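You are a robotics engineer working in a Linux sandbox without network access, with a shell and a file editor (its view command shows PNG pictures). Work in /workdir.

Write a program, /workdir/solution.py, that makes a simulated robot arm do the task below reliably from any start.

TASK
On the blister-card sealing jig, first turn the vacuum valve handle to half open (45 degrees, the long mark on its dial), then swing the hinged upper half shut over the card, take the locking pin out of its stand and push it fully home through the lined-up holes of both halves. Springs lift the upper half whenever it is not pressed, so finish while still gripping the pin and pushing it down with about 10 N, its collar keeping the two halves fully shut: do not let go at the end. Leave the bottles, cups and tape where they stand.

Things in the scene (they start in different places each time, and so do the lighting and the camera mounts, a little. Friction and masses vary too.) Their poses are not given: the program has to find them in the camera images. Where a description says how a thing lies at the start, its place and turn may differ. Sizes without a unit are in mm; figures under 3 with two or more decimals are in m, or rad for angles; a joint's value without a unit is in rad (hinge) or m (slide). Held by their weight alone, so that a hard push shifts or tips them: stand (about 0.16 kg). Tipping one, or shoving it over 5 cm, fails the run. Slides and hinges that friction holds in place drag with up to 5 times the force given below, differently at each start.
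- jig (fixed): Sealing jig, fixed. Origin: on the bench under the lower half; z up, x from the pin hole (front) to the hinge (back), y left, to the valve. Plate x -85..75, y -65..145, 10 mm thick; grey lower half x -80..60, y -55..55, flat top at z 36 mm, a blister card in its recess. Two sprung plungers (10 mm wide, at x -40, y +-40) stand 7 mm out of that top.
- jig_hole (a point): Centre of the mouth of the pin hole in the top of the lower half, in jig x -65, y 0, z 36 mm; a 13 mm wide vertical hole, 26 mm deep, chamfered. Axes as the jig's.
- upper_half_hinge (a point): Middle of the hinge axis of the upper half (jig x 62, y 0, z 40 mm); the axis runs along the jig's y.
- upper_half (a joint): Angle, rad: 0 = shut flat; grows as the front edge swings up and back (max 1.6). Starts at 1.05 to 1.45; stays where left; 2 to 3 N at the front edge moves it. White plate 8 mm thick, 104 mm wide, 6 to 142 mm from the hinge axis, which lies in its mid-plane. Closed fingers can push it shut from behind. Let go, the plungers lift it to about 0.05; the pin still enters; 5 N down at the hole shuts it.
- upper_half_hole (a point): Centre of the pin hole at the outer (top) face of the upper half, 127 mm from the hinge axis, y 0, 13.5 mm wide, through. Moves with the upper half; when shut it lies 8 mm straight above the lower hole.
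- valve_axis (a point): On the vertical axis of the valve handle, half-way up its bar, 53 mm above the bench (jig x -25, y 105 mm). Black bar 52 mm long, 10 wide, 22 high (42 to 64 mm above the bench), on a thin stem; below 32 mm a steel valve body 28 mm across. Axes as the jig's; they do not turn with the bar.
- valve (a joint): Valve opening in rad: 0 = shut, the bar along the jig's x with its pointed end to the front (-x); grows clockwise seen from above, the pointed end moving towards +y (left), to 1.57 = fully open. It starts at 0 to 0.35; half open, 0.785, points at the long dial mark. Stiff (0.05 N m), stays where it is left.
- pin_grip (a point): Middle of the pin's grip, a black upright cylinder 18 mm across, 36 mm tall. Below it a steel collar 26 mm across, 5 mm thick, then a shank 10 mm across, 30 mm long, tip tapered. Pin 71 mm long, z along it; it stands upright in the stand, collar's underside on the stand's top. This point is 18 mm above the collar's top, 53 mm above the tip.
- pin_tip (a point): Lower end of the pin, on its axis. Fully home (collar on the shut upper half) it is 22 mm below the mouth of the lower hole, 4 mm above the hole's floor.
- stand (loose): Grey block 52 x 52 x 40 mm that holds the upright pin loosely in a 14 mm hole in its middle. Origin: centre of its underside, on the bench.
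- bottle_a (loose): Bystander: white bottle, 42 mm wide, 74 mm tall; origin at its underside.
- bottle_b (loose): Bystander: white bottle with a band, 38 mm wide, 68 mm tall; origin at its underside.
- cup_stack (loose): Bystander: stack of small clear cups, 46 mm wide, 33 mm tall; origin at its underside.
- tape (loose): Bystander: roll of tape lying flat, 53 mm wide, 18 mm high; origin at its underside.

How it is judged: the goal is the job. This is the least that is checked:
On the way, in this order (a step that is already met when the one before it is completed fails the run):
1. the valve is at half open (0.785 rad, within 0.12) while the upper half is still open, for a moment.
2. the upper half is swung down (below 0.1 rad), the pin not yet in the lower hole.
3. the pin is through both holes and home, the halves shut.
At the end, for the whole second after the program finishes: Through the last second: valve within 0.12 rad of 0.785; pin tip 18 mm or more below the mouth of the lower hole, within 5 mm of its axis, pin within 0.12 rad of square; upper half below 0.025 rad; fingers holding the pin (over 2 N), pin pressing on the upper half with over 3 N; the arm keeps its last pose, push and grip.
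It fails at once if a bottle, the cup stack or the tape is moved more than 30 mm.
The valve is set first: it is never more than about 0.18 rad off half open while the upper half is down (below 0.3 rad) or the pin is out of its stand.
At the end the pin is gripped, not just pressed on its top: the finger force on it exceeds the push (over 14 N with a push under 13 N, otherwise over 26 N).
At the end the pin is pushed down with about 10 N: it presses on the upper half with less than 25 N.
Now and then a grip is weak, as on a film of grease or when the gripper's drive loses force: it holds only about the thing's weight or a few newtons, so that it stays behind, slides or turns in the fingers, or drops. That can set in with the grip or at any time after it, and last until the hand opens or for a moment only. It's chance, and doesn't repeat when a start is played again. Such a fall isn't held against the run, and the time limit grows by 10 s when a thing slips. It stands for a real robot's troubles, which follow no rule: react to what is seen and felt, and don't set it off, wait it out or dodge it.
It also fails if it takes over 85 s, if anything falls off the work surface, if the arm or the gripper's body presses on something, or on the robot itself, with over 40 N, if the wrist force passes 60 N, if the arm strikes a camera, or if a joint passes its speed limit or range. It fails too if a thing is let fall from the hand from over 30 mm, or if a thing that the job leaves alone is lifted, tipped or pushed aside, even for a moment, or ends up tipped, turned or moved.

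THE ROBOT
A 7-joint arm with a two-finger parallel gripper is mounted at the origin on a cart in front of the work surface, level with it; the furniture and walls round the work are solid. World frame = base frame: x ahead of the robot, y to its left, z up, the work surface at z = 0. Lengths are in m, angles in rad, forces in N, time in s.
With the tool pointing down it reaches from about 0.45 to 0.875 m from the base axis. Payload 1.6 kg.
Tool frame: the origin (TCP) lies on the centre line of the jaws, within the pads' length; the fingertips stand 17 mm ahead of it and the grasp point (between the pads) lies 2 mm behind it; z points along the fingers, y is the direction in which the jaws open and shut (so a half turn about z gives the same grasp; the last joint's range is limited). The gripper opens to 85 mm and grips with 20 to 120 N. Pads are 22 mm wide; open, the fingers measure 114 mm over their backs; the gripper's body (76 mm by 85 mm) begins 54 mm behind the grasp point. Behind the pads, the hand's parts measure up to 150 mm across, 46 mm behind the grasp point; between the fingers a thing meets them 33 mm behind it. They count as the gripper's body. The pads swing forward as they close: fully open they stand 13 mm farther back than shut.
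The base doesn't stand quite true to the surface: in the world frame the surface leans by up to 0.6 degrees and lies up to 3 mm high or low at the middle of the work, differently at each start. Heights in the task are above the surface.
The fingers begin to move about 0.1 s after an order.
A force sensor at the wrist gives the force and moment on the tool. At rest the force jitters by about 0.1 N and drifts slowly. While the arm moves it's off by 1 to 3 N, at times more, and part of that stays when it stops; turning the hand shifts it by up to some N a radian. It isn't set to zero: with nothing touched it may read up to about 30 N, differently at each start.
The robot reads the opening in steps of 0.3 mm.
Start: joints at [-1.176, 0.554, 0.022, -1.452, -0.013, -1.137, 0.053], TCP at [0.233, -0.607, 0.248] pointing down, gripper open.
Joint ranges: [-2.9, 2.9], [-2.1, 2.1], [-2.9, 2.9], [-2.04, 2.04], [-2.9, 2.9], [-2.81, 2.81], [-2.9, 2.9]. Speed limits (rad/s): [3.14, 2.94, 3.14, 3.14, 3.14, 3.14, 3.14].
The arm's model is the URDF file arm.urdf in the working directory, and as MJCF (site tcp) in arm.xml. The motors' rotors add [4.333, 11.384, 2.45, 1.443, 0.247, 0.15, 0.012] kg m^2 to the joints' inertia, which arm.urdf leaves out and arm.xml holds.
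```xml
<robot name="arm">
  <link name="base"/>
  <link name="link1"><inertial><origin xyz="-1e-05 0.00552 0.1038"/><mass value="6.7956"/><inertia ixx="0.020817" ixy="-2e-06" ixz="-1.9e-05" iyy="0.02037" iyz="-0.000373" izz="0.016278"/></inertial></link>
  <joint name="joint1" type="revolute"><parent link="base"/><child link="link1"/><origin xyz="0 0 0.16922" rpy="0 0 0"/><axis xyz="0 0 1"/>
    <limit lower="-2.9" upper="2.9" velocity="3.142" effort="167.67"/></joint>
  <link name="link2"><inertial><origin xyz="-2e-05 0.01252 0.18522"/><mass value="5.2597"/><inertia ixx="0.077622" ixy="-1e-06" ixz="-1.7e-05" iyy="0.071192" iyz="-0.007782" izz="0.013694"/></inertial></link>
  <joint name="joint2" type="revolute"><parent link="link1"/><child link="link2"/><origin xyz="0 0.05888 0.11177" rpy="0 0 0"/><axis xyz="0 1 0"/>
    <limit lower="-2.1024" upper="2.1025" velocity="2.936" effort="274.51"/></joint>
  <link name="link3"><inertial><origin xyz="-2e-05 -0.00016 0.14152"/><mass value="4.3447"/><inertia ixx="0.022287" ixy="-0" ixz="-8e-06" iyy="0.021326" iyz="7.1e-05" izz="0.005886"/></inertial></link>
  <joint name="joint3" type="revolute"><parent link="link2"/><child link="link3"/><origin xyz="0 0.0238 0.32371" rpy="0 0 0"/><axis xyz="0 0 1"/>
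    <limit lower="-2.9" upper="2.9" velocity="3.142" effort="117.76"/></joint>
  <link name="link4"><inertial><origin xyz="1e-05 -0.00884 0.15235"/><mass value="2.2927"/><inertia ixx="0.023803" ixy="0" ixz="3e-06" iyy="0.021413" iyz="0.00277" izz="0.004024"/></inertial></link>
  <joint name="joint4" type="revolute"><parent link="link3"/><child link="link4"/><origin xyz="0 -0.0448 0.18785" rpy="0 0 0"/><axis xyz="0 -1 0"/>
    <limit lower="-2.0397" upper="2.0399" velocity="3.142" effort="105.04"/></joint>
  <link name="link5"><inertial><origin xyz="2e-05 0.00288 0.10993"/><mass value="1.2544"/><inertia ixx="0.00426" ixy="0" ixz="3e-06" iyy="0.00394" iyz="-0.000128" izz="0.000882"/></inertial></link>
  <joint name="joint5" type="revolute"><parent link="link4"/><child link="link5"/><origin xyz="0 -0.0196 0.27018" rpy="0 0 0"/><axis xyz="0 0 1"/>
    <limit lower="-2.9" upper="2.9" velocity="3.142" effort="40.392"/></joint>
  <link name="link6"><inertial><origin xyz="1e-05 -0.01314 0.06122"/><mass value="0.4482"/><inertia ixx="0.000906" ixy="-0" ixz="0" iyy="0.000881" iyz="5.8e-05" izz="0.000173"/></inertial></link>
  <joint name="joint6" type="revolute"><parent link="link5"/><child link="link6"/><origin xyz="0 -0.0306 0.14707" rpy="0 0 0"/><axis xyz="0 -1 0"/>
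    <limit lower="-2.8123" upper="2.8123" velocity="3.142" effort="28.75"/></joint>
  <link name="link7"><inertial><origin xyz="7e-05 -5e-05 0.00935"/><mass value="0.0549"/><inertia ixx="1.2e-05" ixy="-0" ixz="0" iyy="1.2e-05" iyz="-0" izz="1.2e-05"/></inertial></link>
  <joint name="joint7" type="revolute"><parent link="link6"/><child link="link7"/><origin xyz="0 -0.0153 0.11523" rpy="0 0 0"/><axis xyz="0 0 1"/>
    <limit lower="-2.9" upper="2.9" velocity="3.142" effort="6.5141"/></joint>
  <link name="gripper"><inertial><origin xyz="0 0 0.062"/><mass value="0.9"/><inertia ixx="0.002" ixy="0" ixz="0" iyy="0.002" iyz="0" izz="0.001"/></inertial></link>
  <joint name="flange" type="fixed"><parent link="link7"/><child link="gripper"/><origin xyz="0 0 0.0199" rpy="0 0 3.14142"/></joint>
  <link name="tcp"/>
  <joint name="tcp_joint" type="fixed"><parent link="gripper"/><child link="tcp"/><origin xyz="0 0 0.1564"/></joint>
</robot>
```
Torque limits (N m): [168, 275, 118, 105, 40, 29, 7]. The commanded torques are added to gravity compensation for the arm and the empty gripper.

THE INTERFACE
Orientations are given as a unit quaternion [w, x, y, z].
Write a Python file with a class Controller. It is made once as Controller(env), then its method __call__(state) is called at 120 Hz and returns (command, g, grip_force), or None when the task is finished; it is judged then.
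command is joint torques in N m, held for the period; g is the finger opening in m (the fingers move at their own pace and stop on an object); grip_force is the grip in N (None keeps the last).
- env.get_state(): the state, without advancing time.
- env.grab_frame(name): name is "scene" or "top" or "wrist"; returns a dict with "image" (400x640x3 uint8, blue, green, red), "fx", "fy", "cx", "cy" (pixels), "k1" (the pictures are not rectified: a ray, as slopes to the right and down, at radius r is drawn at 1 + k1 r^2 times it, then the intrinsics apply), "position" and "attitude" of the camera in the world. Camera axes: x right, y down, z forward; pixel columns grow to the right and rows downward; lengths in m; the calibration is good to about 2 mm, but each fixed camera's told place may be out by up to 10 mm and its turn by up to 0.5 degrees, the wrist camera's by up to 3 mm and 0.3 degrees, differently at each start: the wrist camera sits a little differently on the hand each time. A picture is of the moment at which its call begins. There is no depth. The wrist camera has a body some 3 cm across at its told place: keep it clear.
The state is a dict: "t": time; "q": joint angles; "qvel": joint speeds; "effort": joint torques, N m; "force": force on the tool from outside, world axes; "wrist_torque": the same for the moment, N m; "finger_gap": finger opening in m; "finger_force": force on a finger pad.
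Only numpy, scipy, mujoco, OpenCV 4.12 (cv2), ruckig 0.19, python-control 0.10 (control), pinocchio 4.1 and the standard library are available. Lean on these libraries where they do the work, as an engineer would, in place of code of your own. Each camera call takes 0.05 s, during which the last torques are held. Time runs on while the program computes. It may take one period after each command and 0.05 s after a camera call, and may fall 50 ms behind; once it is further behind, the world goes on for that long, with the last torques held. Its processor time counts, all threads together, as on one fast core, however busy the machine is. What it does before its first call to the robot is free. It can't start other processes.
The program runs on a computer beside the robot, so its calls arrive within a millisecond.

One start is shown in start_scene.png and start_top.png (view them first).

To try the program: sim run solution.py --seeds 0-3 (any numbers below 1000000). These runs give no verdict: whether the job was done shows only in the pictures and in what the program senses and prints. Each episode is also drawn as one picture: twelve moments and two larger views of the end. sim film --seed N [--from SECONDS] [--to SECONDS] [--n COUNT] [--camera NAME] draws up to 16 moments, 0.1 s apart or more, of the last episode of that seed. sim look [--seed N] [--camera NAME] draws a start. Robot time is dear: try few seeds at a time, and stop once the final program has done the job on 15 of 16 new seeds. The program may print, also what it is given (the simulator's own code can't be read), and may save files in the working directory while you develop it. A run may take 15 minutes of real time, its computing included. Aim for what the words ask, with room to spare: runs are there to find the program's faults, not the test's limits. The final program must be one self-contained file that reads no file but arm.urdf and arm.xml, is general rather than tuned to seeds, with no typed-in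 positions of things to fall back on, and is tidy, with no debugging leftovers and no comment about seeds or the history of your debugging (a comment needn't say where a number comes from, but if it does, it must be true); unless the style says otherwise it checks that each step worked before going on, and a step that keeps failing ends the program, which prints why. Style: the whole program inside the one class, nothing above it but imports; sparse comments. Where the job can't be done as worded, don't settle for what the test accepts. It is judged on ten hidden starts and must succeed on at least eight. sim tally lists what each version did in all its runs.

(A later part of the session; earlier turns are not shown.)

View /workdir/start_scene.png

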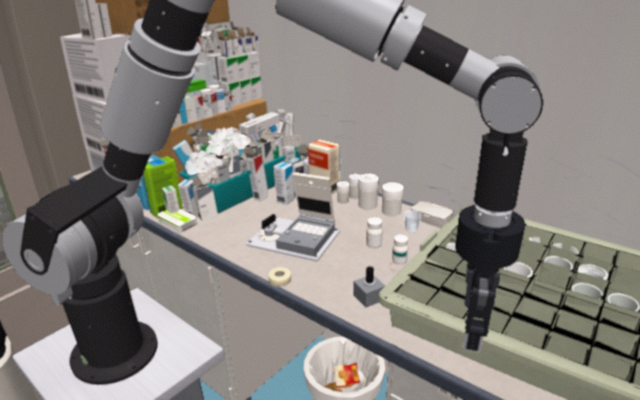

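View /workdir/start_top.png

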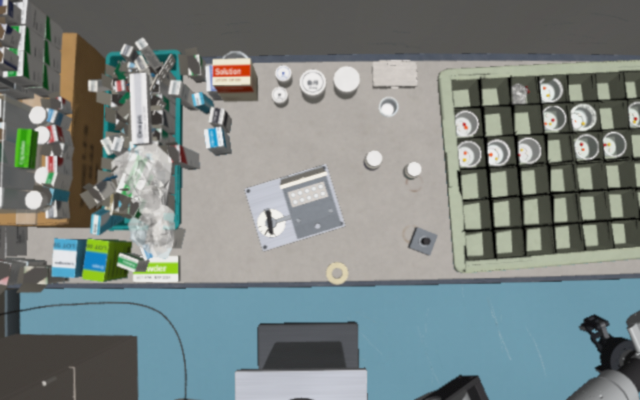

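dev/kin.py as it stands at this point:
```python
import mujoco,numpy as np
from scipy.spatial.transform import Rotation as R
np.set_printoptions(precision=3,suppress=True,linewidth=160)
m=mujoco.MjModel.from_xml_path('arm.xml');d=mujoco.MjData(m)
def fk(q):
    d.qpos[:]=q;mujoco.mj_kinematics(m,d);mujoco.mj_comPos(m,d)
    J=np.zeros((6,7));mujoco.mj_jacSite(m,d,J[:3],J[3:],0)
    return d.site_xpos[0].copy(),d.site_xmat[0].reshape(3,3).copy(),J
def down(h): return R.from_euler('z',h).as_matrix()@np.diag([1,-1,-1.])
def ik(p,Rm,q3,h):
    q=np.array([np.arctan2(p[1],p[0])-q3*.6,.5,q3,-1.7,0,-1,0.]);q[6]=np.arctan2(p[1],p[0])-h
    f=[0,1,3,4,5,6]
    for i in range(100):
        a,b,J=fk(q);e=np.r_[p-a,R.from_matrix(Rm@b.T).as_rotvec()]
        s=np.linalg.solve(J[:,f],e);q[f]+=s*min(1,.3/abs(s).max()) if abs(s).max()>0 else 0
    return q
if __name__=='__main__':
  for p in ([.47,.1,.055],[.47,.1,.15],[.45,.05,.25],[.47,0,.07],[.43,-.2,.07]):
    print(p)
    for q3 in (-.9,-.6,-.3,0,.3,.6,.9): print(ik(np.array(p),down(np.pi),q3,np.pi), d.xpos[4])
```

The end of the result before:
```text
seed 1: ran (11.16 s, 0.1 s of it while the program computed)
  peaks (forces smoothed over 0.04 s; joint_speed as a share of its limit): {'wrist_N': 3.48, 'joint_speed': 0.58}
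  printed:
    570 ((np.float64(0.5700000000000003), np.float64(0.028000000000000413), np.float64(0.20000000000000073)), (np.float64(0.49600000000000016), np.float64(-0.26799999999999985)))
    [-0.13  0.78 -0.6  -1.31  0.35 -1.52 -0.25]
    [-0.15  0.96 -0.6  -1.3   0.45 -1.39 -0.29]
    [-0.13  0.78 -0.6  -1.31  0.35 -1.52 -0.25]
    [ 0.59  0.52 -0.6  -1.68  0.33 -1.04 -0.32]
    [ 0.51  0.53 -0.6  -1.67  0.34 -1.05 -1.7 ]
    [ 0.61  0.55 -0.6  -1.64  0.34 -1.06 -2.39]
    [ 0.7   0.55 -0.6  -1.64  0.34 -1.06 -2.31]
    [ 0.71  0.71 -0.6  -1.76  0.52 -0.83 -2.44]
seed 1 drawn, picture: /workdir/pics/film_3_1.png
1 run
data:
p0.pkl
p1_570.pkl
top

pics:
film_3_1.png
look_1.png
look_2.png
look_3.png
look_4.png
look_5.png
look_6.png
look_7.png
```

```bash
cd /workdir; python - <<'E'
import pickle,cv2,numpy as np
np.set_printoptions(precision=4,suppress=True,linewidth=170)
fr,log=pickle.load(open('data/p1_570.pkl','rb'))
im=[f['image'] for n,s,f in fr[1:]]
cv2.imwrite('m.png',np.vstack([np.hstack(im[i:i+2]) for i in (0,2,4,6)]))
L=np.array(log)
for r in L[::24]: print(r[0].round(2),(r[8:15]*1e3).round(1),r[15:22].round(1),r[29:32].round(1),r[35:].round(4))
for n,s,f in fr: cv2.imwrite(f'data/{n}.png',cv2.resize(f['image'],None,fx=2.5,fy=2.5,interpolation=cv2.INTER_CUBIC))
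E
```

View /workdir/m.png

View /workdir/pics/film_3_1.png

```text
0.0 [0. 0. 0. 0. 0. 0. 0.] [ 0.2  0.  -0.2 -0.1 -0.  -0.  -0. ] [ 1.4 -8.8 -4. ] [0.0854 0.    ]
0.4 [ 0.7  0.3 -0.9  1.   1.2 -1.  -2.8] [34.1 18.9 -6.8  2.5  1.7 -0.7 -0.2] [-0.1 -9.9 -2.8] [0.0851 0.    ]
0.6 [ 0.5  0.1 -0.6  0.3  0.5 -0.4 -1.4] [30.1 12.6 -6.6  2.1  1.6 -0.9 -0.2] [ 0.9 -9.3 -4.4] [0.0851 0.    ]
0.8 [ 0.2  0.1 -0.4 -0.   0.2 -0.2 -0.6] [ 5.  -0.4 -3.2  1.2  0.9 -0.7 -0.2] [ 2.5 -9.6 -4.7] [0.0851 0.    ]
1.0 [-0.1  0.   0.1 -0.1 -0.   0.1  0.1] [-21.   -8.9   0.6   0.1   0.1  -0.2  -0.1] [ 3.7 -7.  -3.6] [0.0851 0.    ]
1.2 [-0.3 -0.1  0.4 -0.  -0.2  0.1  0.6] [-17.7  -4.3   0.9   0.5   0.2  -0.1  -0.1] [ 3.1 -6.2 -4.8] [0.0851 0.    ]
1.4 [-0.4 -0.1  0.4 -0.  -0.2  0.1  0.6] [ 3.4  3.7 -1.6  1.7  0.7 -0.4 -0.1] [ 2.5 -7.8 -4.6] [0.0851 0.    ]
1.65 [-0.7  0.1  0.5 -0.   0.1  1.7 -0. ] [-4.7 30.6 -0.   1.1  1.1  1.  -0.1] [ 1.8 -7.1 -3.6] [0.0851 0.    ]
1.85 [-0.5 -0.   0.4  0.   0.1  1.  -0.3] [-4.6 20.1  0.8  1.2  1.1  0.6 -0.1] [ 3.  -7.1 -2.3] [0.0851 0.    ]
2.05 [-0.1 -0.   0.4  0.  -0.   0.3 -0.1] [ -1.9 -19.1   0.2   2.3   0.5   0.1  -0.1] [ 2.8 -7.6 -5.5] [0.0851 0.    ]
2.25 [-0.1  0.   0.4 -0.1 -0.1  0.   0.2] [-3.2 -0.3  1.7  1.8  0.7  0.4 -0.1] [ 2.9 -7.6 -5.1] [0.0851 0.    ]
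2.45 [-0.  -0.1  0.2 -0.1 -0.1 -0.   0.2] [-3.6  4.2  2.   1.4  0.7  0.4 -0.1] [ 2.7 -7.4 -4.7] [0.0851 0.    ]
2.7 [ 1.1 -0.6  0.1 -1.2 -2.9 -1.7  4.2] [  6.9 -34.7   1.4  -1.4  -1.2  -0.8   0.1] [ 2.8 -8.4 -5.6] [0.0851 0.    ]
2.9 [ 0.4 -0.1  0.1 -0.7 -0.9 -0.5  2.5] [ 4.  -2.3  2.6 -2.  -0.8 -0.4  0.1] [ 2.1 -7.2 -4.7] [0.0851 0.    ]
3.1 [ 0.1 -0.1 -0.1 -0.2 -0.2 -0.1  0.6] [ 1.8 23.3  3.  -2.3 -0.4 -0.   0.1] [ 2.1 -7.6 -3.9] [0.0851 0.    ]
3.3 [ 0.6 -0.1 -0.  -0.1 -0.   1.9 -0.3] [ 41.4 -32.3   5.2  -4.9  -0.3   0.9   0.1] [  1.3 -10.1  -5.1] [0.0851 0.    ]
3.5 [ 0.1  0.  -0.2 -0.3 -0.1  1.5 -4.1] [ 36.3 -34.3   3.5  -6.8  -0.5   0.7  -0.1] [ 2.3 -9.5 -5. ] [0.0851 0.    ]
3.7 [ 0.4  0.  -0.4 -0.   0.   0.6 -1.4] [-21.8  15.5  -2.9  -0.1  -1.3   0.2  -0.1] [ 2.6 -4.6 -5.5] [0.0851 0.    ]
3.9 [ 0.   0.  -0.3  0.1  0.2 -0.3 -0.2] [-26.4  22.7  -3.1   2.5  -1.2   0.1  -0.1] [ 0.6 -3.7 -4.2] [0.0851 0.    ]
4.1 [-0.6  0.1 -0.2  0.2  0.2 -0.4  0.1] [ 2.8 -3.7 -1.  -1.8 -0.7  0.3 -0.1] [ 2.  -6.  -4.1] [0.0851 0.    ]
4.35 [-0.9  0.1 -0.2  0.3  0.2 -0.4 -0.3] [-4.6 -1.4 -2.2 -1.2 -0.7  0.3 -0.2] [ 1.8 -5.9 -3.9] [0.0851 0.    ]
4.55 [-0.5  0.5 -0.2  1.2  0.5 -0.8 -1.4] [-4.8  4.8 -2.3  2.  -0.4  0.1 -0.3] [ 2.7 -5.5 -3.6] [0.0851 0.    ]
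4.75 [-0.2  0.1 -0.2  0.7  1.2 -1.6 -1.9] [-5.1  4.3 -2.3  1.6  0.4 -0.4 -0.4] [ 2.  -5.2 -3.4] [0.0851 0.    ]
4.95 [-0.1  0.  -0.   0.1  1.1 -0.4 -1.3] [-4.3  5.  -2.   1.6  0.8 -0.4 -0.4] [ 0.5 -5.7 -4.3] [0.0851 0.    ]
5.15 [-0.   0.  -0.   0.   0.3 -0.1  0. ] [-3.   4.  -2.   1.8  0.8 -0.4 -0.3] [ 0.5 -5.2 -3.6] [0.0851 0.    ]
5.35 [ 0.   0.  -0.   0.   0.1 -0.   1.3] [-3.2  3.2 -2.2  1.7  0.8 -0.4 -0.2] [-0.2 -5.7 -3.9] [0.0851 0.    ]
5.55 [ 0.  -0.  -0.   0.  -0.   0.   1.9] [-2.8  4.4 -2.3  1.8  0.8 -0.4 -0.1] [ 0.  -4.9 -3.9] [0.0851 0.    ]
5.75 [ 0.  -0.  -0.   0.   0.  -0.   1.6] [-4.   3.6 -2.4  1.7  0.8 -0.4 -0.1] [-0.4 -4.7 -4. ] [0.0851 0.    ]
6.0 [ 0.5  0.  -0.   0.   0.   0.  -0.2] [ 8.7  6.4 -0.9  2.4  0.9 -0.4 -0.2] [-0.9 -5.4 -3.8] [0.0851 0.    ]
6.2 [ 0.7 -0.  -0.  -0.1 -0.2  0.1 -3. ] [ 9.1  5.6 -0.8  2.1  0.9 -0.4 -0.4] [-1.2 -4.7 -3.5] [0.0851 0.    ]
6.4 [ 0.2 -0.  -0.1 -0.  -0.   0.  -1.3] [-0.4  3.5 -2.2  1.2  0.7 -0.4 -0.3] [-1.2 -4.1 -3.5] [0.0851 0.    ]
6.6 [ 0.   0.  -0.1 -0.  -0.   0.   2.3] [-0.5  2.5 -2.4  1.4  0.7 -0.4 -0.1] [-1.5 -5.4 -4.2] [0.0851 0.    ]
6.8 [-0.1 -0.  -0.   0.   0.   0.   2.5] [ 3.7  4.3 -2.   1.7  0.8 -0.4 -0.1] [-1.5 -5.9 -4. ] [0.0851 0.    ]
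7.05 [ 0.1 -0.  -0.  -0.   0.   0.   5.1] [ 9.7  3.4 -1.1  1.8  0.9 -0.4  0.2] [-1.1 -6.6 -4.3] [0.0851 0.    ]
7.25 [ 0.  -0.2 -0.  -0.3 -0.1  0.2  2. ] [ 5.6 -1.2 -1.9  0.9  0.8 -0.4  0.1] [-1.8 -6.3 -4.2] [0.0851 0.    ]
7.45 [ 0.  -0.3 -0.  -0.6 -0.2  0.3  0.4] [-1.5 -4.2 -2.8 -0.5  0.5 -0.3  0.1] [-1.7 -5.3 -3.5] [0.0851 0.    ]
7.65 [ 0.  -0.1  0.1 -0.8 -0.1  0.4 -0.2] [ 4.2 10.  -1.4 -3.   0.9  0.1  0.1] [-1.4 -6.  -3.8] [0.0851 0.    ]
7.85 [-0.   0.3  0.1 -0.3  0.4  1.3 -4.8] [ 4.5 27.6 -0.4 -4.6  1.4  0.8 -0.2] [-2.3 -5.2 -2.9] [0.0851 0.    ]
8.05 [-0.   0.1  0.  -0.1  0.3  0.5 -1.6] [ 4.  -9.  -2.1 -0.4  0.7  0.3 -0.2] [-2.5 -4.7 -5.5] [0.0851 0.    ]
8.25 [ 0.   0.1 -0.  -0.  -0.1 -0.   0.1] [  3.1 -16.2  -2.4   0.8   0.4   0.2  -0.1] [-2.3 -5.7 -5. ] [0.0851 0.    ]
8.45 [-0.  -0.1  0.   0.1 -0.2 -0.1  0.3] [ 4.   4.  -1.4 -1.5  0.7  0.4 -0.1] [-1.7 -5.9 -3.8] [0.0851 0.    ]
8.7 [-0.  -0.1  0.   0.1 -0.2 -0.1  0.3] [ 3.5  2.2 -1.6 -1.4  0.7  0.4 -0.1] [-1.8 -6.  -3.8] [0.0846 0.    ]
8.9 [-0.  -0.1  0.   0.1 -0.2 -0.1  0.3] [ 3.3  2.  -1.5 -1.3  0.6  0.3 -0.1] [-1.8 -5.9 -3.6] [0.0574 0.    ]
9.1 [-0.  -0.1  0.   0.1 -0.2 -0.1  0.3] [ 3.3  1.  -1.5 -1.   0.5  0.3 -0.1] [-1.9 -5.9 -3.8] [0.0263 0.    ]
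9.3 [-0.  -0.1  0.   0.1 -0.2 -0.1  0.3] [ 3.3 -1.1 -1.6 -0.9  0.4  0.3 -0.1] [-1.8 -6.  -3.7] [0. 0.]
9.5 [-0.  -0.1  0.   0.1 -0.2 -0.1  0.3] [ 3.4 -1.7 -1.5 -0.6  0.3  0.2 -0.1] [-1.8 -5.9 -3.8] [0. 0.]
9.7 [-0.  -0.1  0.   0.1 -0.2 -0.1  0.3] [ 3.5 -2.6 -1.4 -0.5  0.2  0.2 -0.1] [-1.9 -6.  -3.7] [0. 0.]
```

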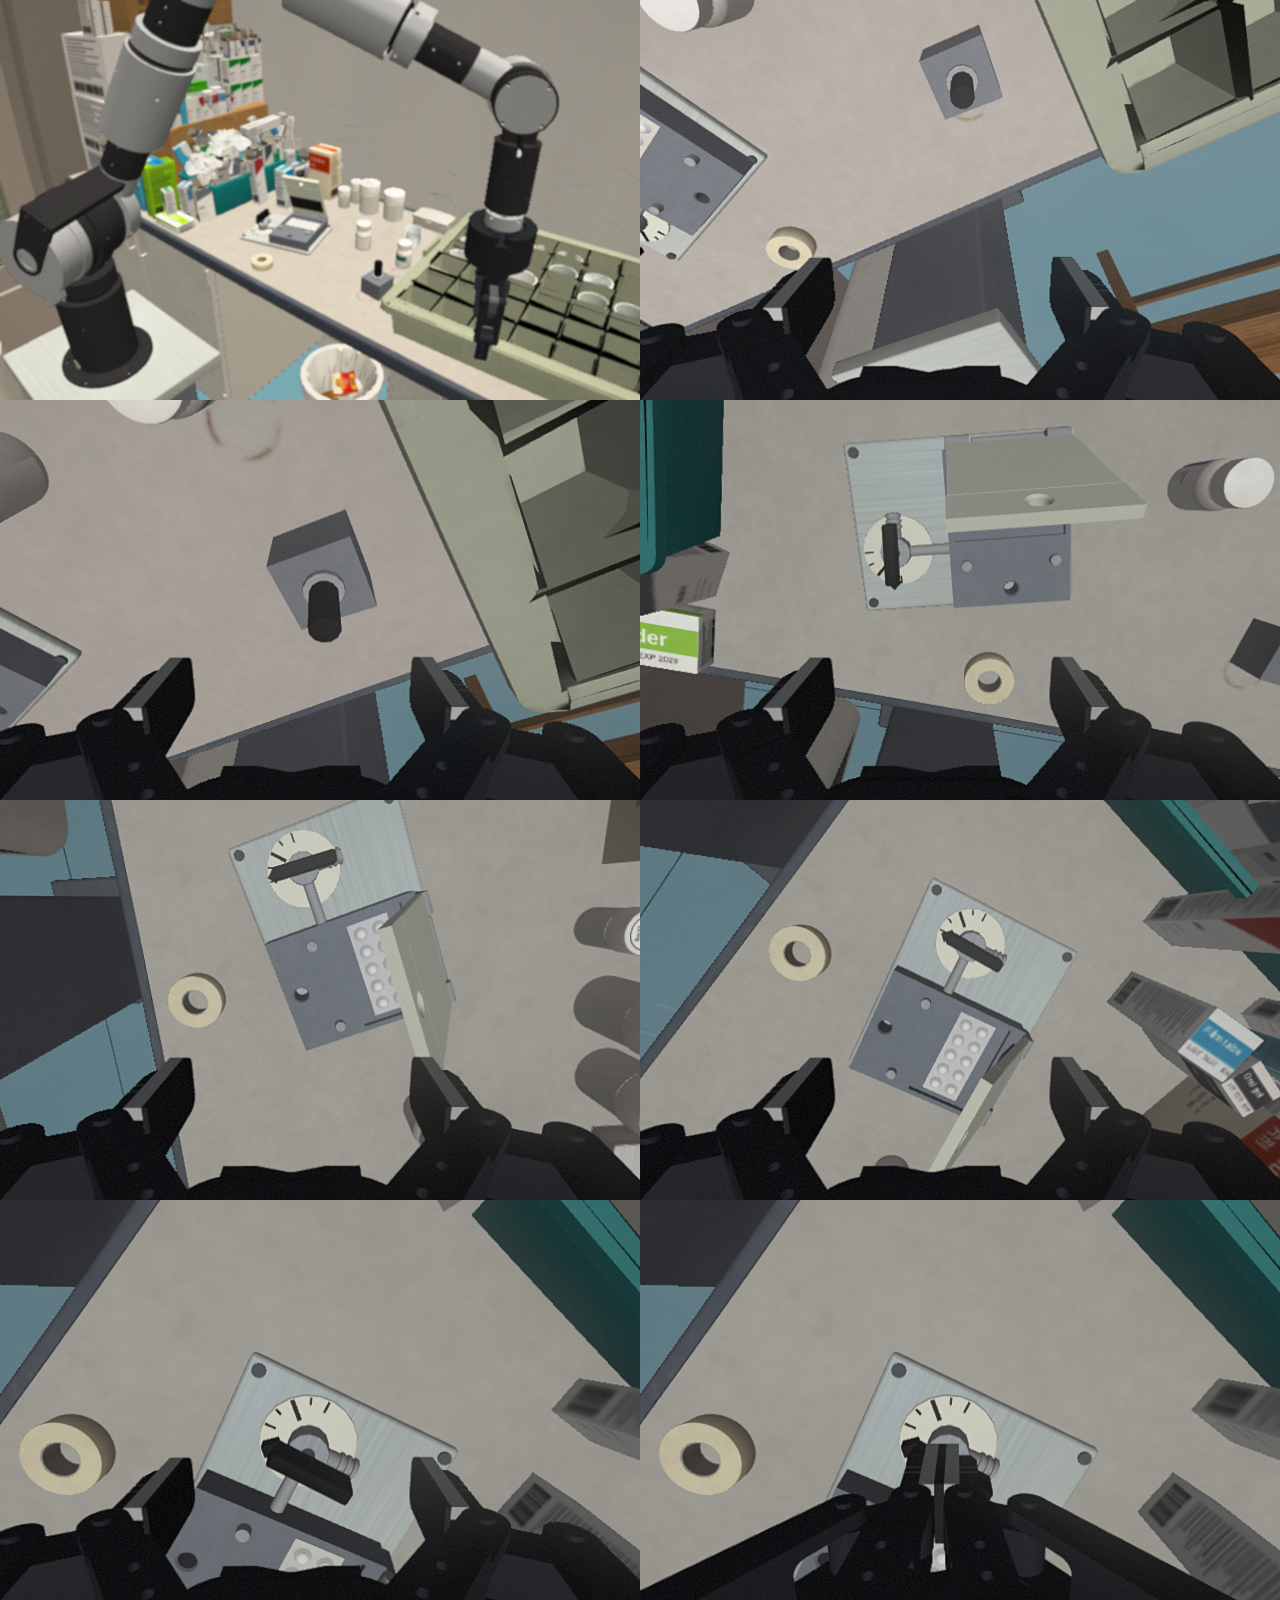

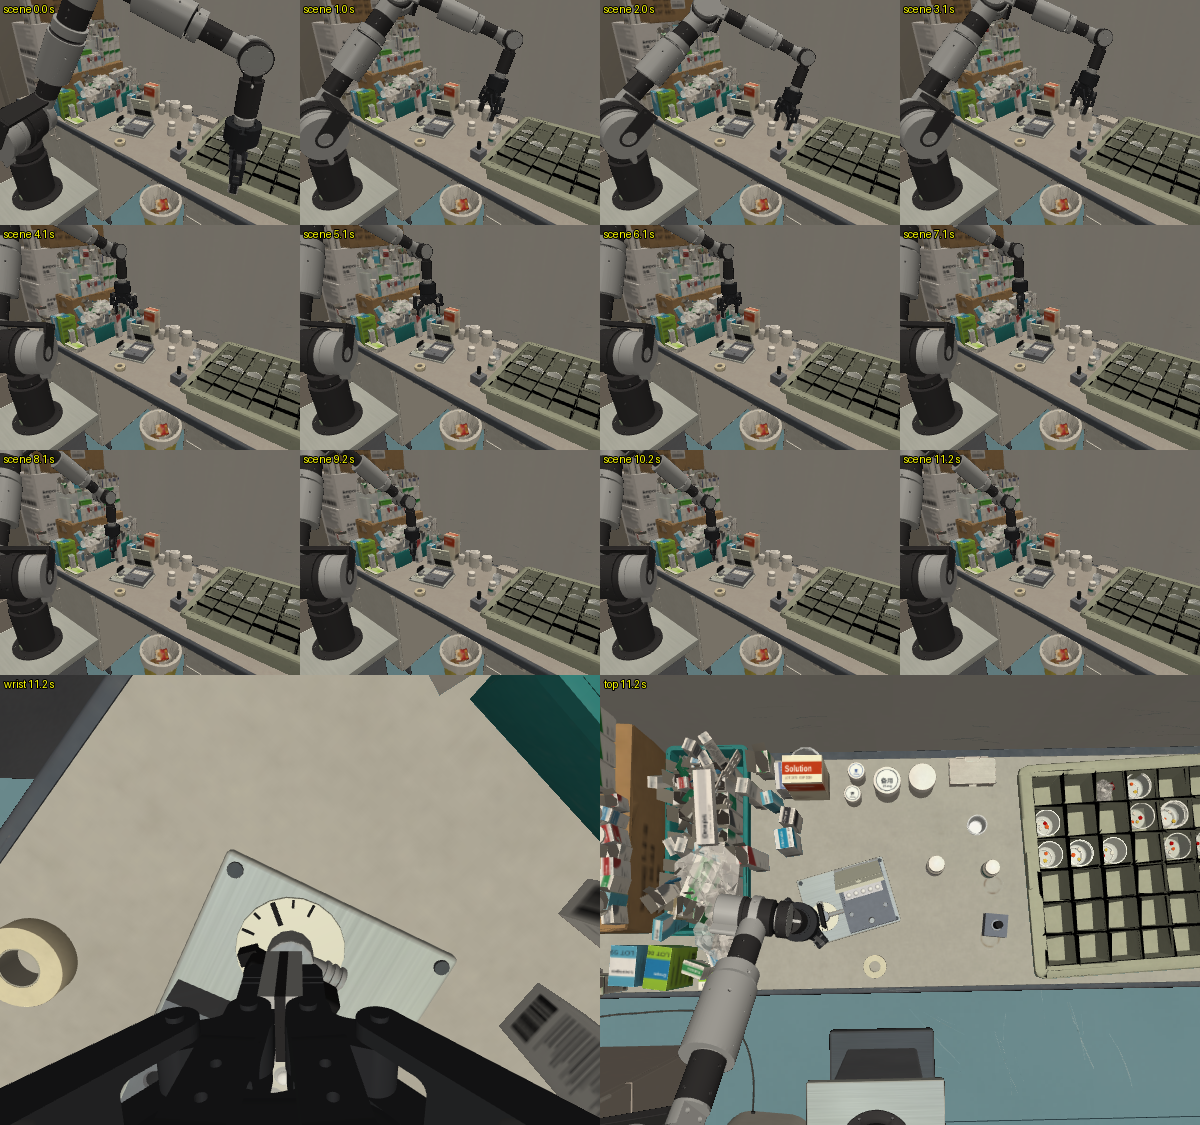

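View /workdir/data/j2.png

View /workdir/data/j0.png

View /workdir/data/v.png

View /workdir/data/s1.png

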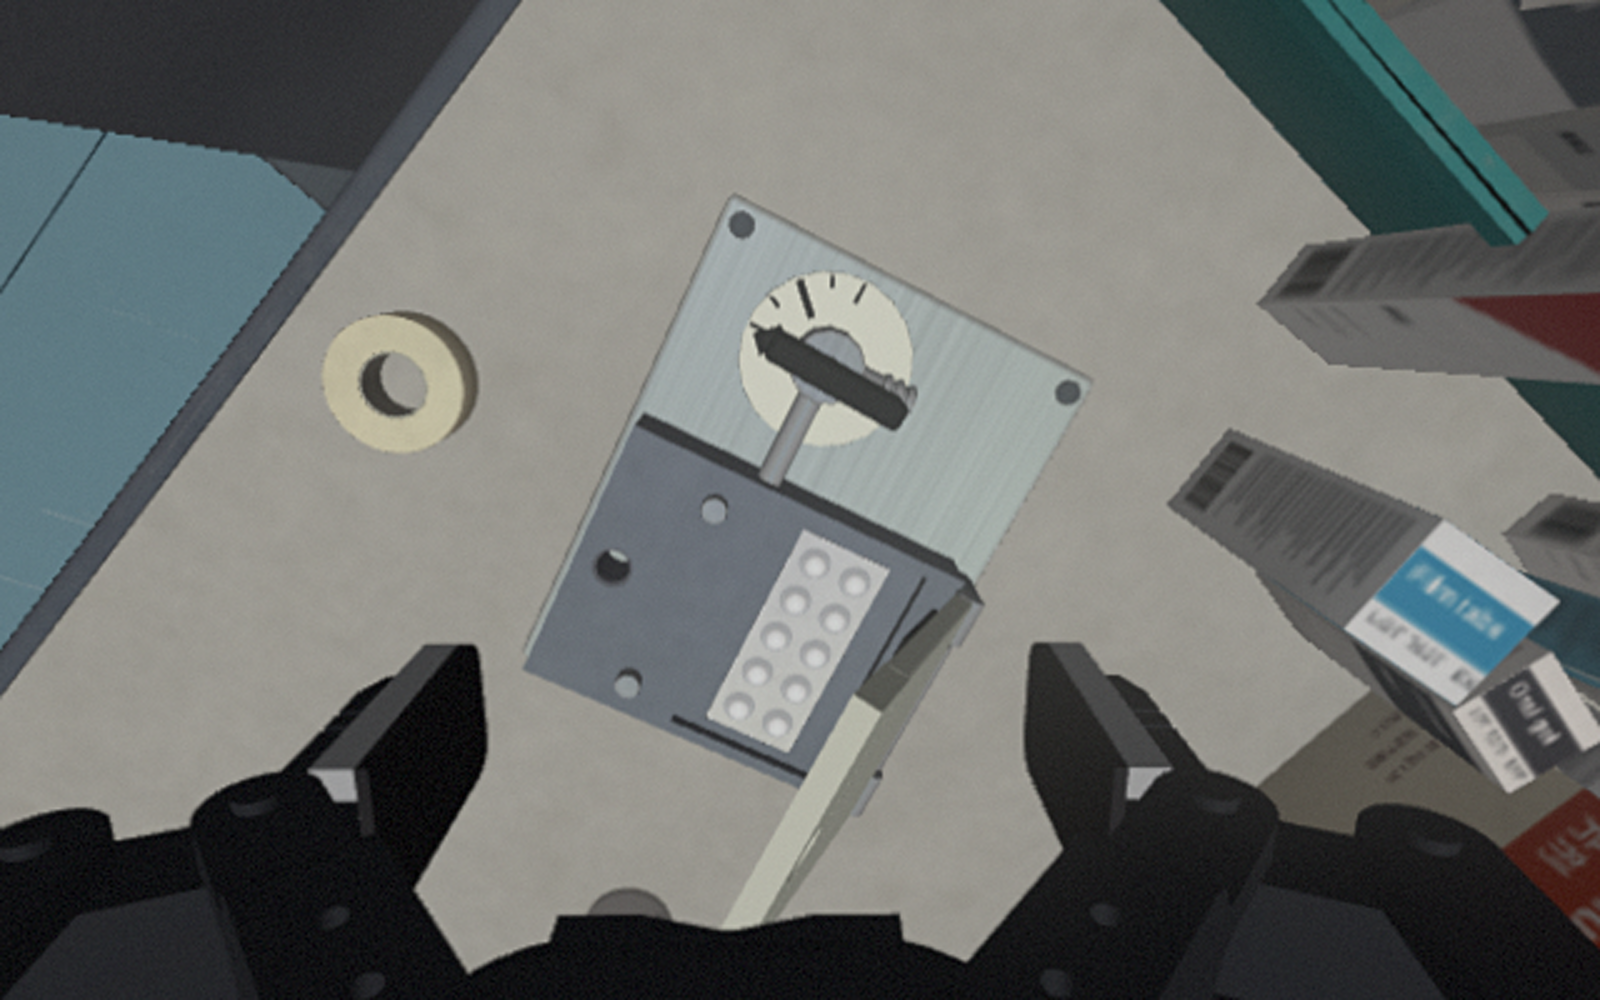

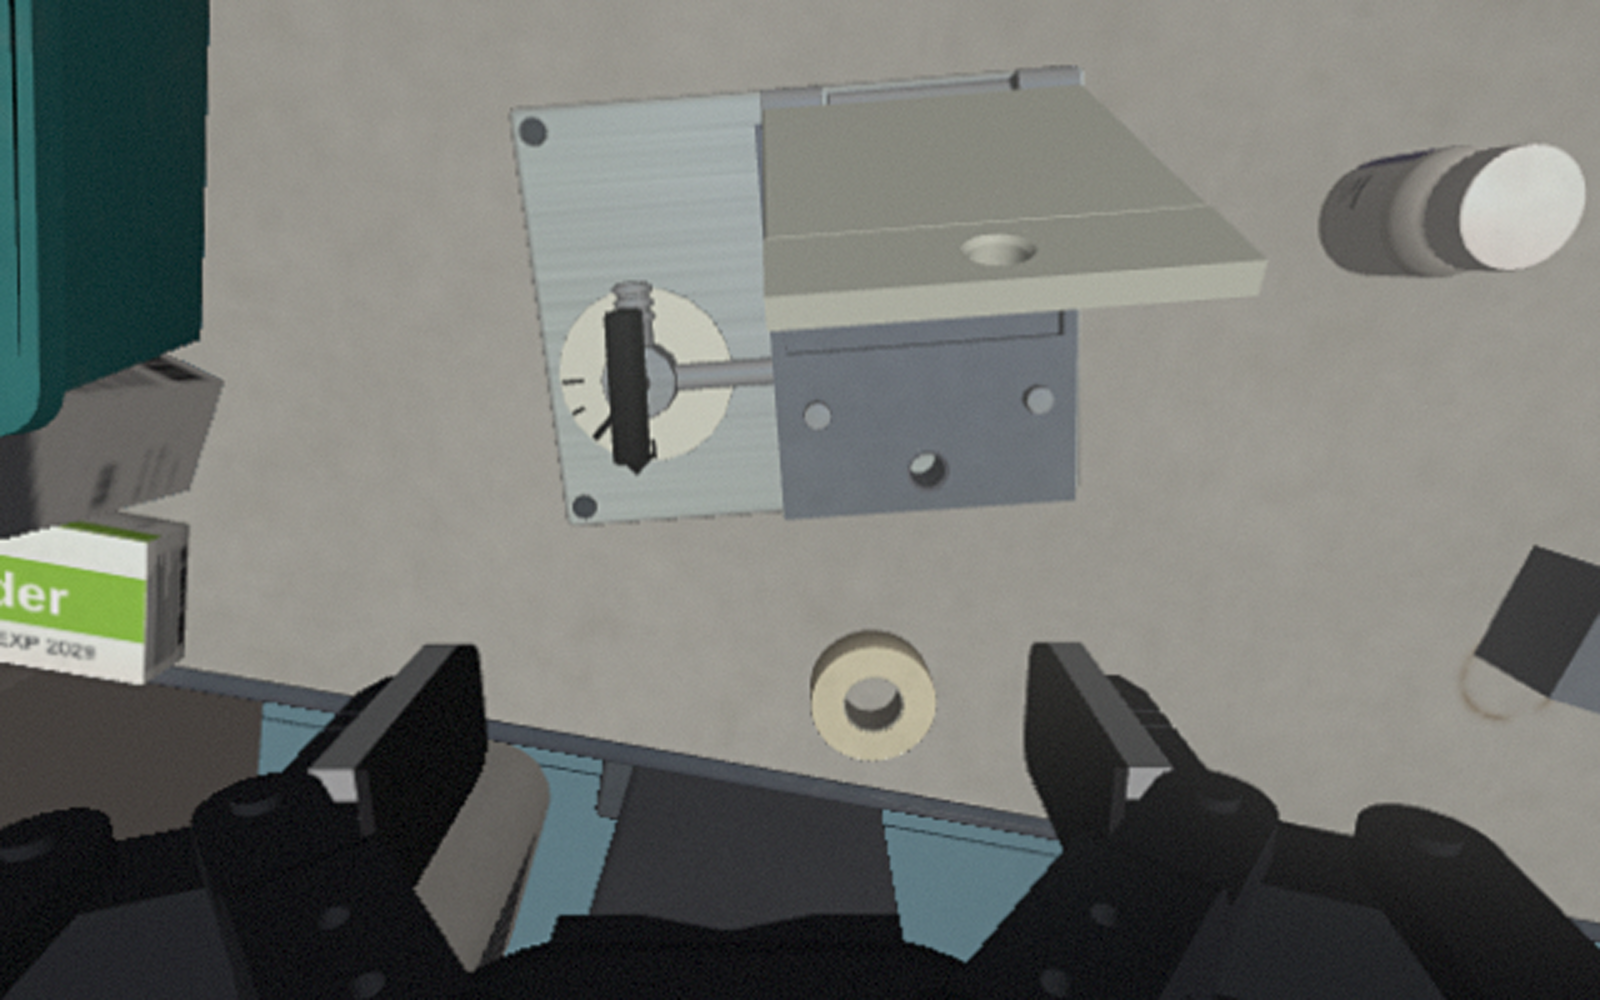

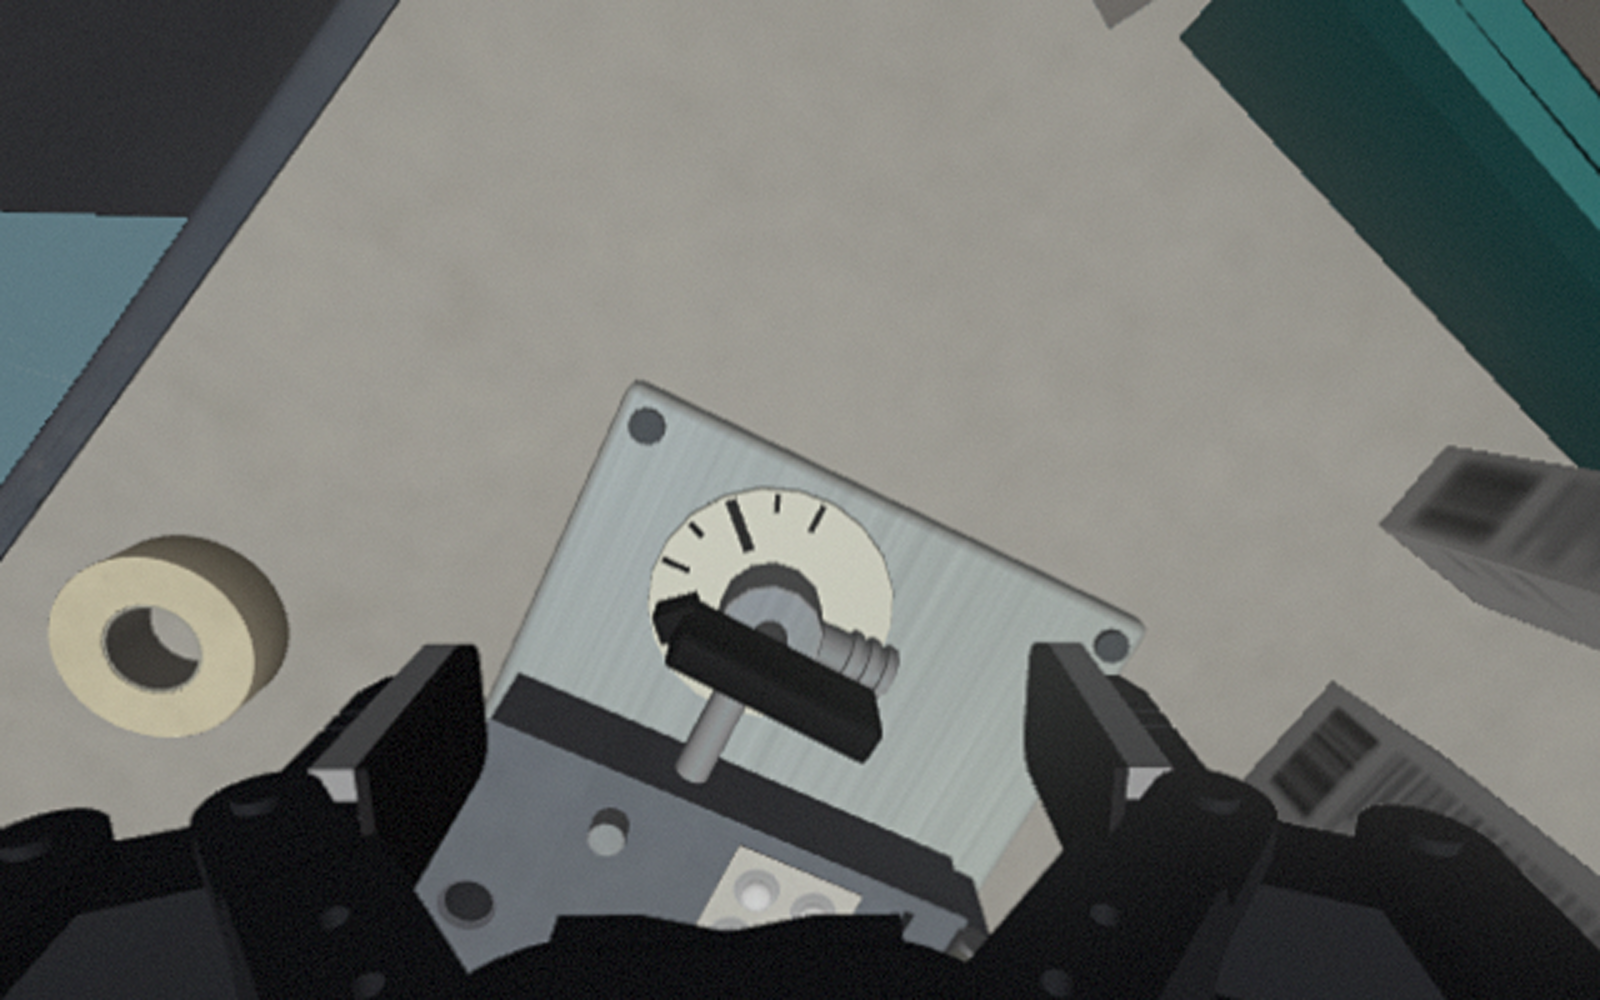

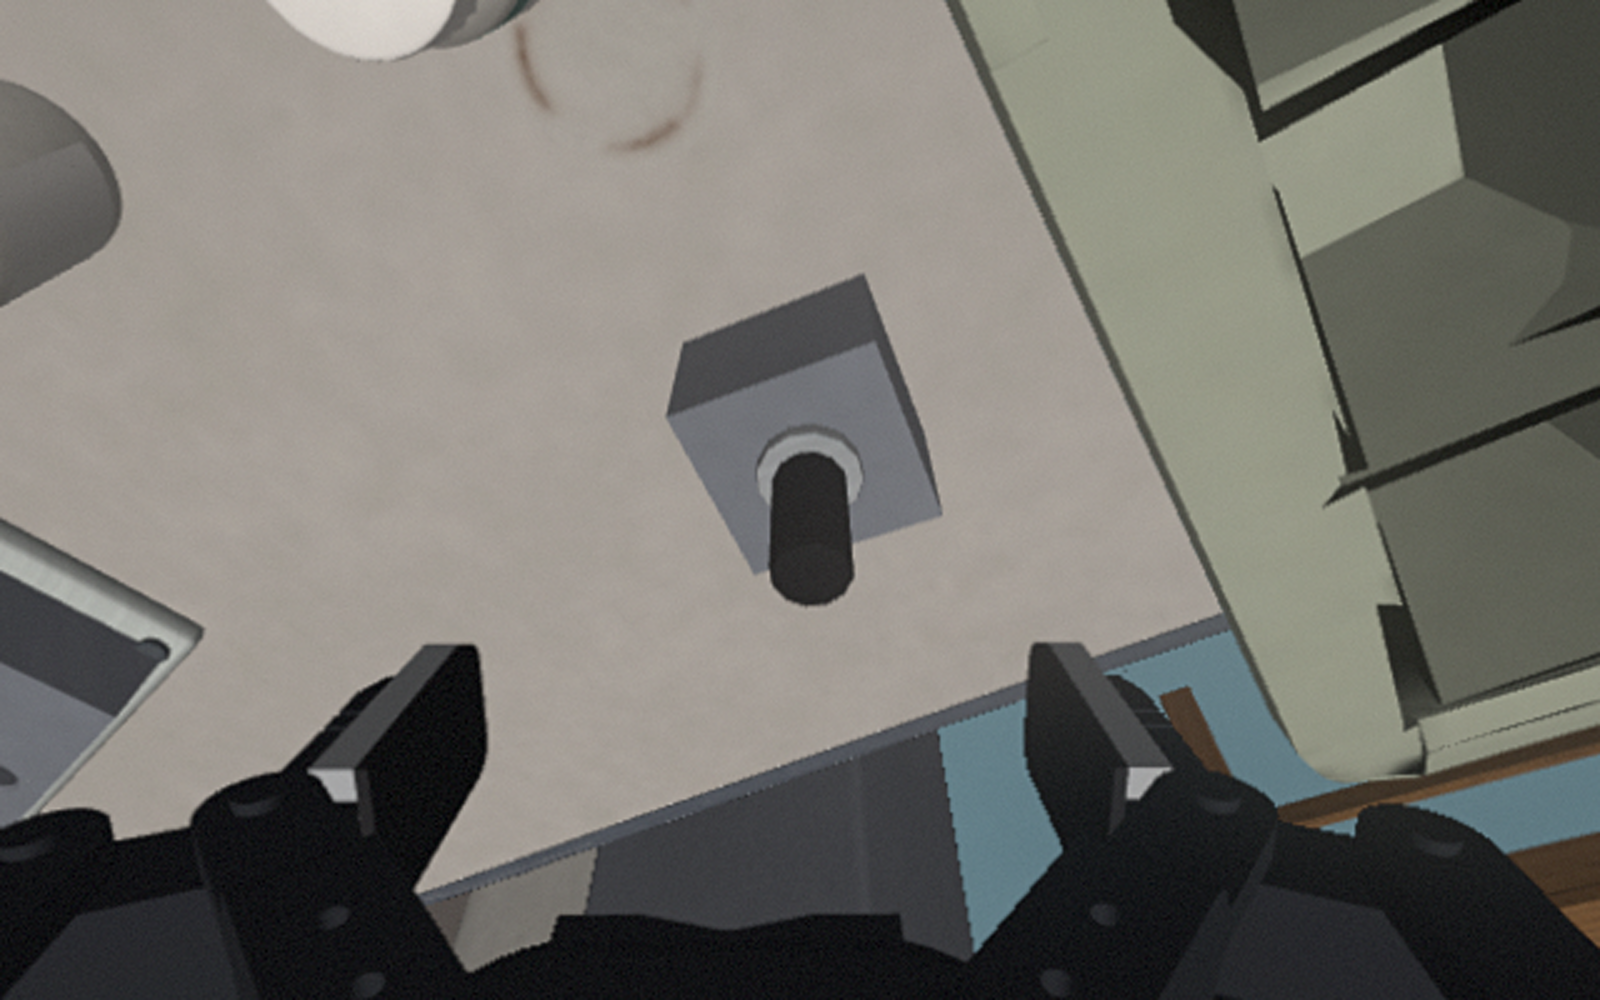

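```bash
cd /workdir; cat > dev/m1.py <<'E'
from kin import *
import pickle
from scipy.optimize import least_squares
np.set_printoptions(precision=4,suppress=True,linewidth=170)
fr,log=pickle.load(open('data/p1_570.pkl','rb'))
F={n:f for n,s,f in fr}
for n,s,f in fr[2:]:
    p,Rt,_=fk(s['q']);Rc=R.from_quat(f['attitude'],scalar_first=True).as_matrix()
    print(n,Rt.T@(f['position']-p),R.from_matrix(Rt.T@Rc).as_rotvec())
def proj(f,P):
    c=(P-f['position'])@R.from_quat(f['attitude'],scalar_first=True).as_matrix()
    s=c[...,:2]/c[...,2:];s=s*(1+f['k1']*(s**2).sum(-1,keepdims=True))
    return s*[f['fx'],f['fy']]+[f['cx'],f['cy']]
def tri(o):
    r=least_squares(lambda P:np.concatenate([proj(F[k],P)-((np.array(v)+.5)/2.5-.5) for k,v in o.items()]),[.5,0,0]);return r.x,np.abs(r.fun).max().round(1)
for n,o in dict(bolt1=dict(j2=(741,224),j0=(584,506),v=(646,426)),bolt2=dict(j2=(1067,392),j0=(533,131),v=(1111,646)),
  pl=dict(j2=(714,510),j0=(817,415),v=(606,839)),pr=dict(j2=(627,685),j0=(1039,400)),hole=dict(j2=(612,566),j0=(927,469),v=(467,903)),
  dial=dict(j2=(826,358),j0=(646,373),v=(770,601)),
  film=dict(j2=(1442,520),top=(206*2.5,128*2.5)),film2=dict(j2=(1345,628),top=(221*2.5,141*2.5)),
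  tray=dict(s0=(1230,425),s1=(1345,772)),tray2=dict(s0=(1230,155),s1=(1262,137)),
  ).items(): print(n,*tri(o))
E
PYTHONPATH=dev python dev/m1.py
python - <<'E'
import cv2
a=cv2.imread('/workdir/start_scene.png')[80:340,130:480];b=cv2.imread('/workdir/data/top/28.png')[30:290,90:440]
import numpy as np
cv2.imwrite('/workdir/m.png',cv2.resize(np.vstack([a,b]),None,fx=3,fy=3,interpolation=cv2.INTER_CUBIC))
E
```

View /workdir/m.png

```text
s0 [ 0.0674  0.0037 -0.1256] [-0.2138 -0.2131  1.5601]
s1 [ 0.0674  0.0037 -0.1256] [-0.2138 -0.2131  1.5601]
j0 [ 0.0674  0.0037 -0.1256] [-0.2138 -0.2131  1.5601]
j1 [ 0.0674  0.0037 -0.1256] [-0.2138 -0.2131  1.5601]
j2 [ 0.0674  0.0037 -0.1256] [-0.2138 -0.2131  1.5601]
v [ 0.0674  0.0037 -0.1256] [-0.2138 -0.2131  1.5601]
vc [ 0.0674  0.0037 -0.1256] [-0.2138 -0.2131  1.5601]
bolt1 [0.4736 0.1281 0.0208] 1.7
bolt2 [0.6072 0.1651 0.0181] 2.0
pl [0.5329 0.0472 0.0488] 2.0
pr [ 0.5538 -0.0261  0.0549] 1.4
hole [0.5198 0.0027 0.0417] 1.8
dial [0.5296 0.1126 0.0171] 1.7
film [0.7107 0.2114 0.0764] 1.5
film2 [0.669  0.1596 0.1389] 4.6
tray [ 0.3834 -0.3696  0.0802] 5.3
tray2 [ -61.8265  -40.446  -134.9995] 6.3
```

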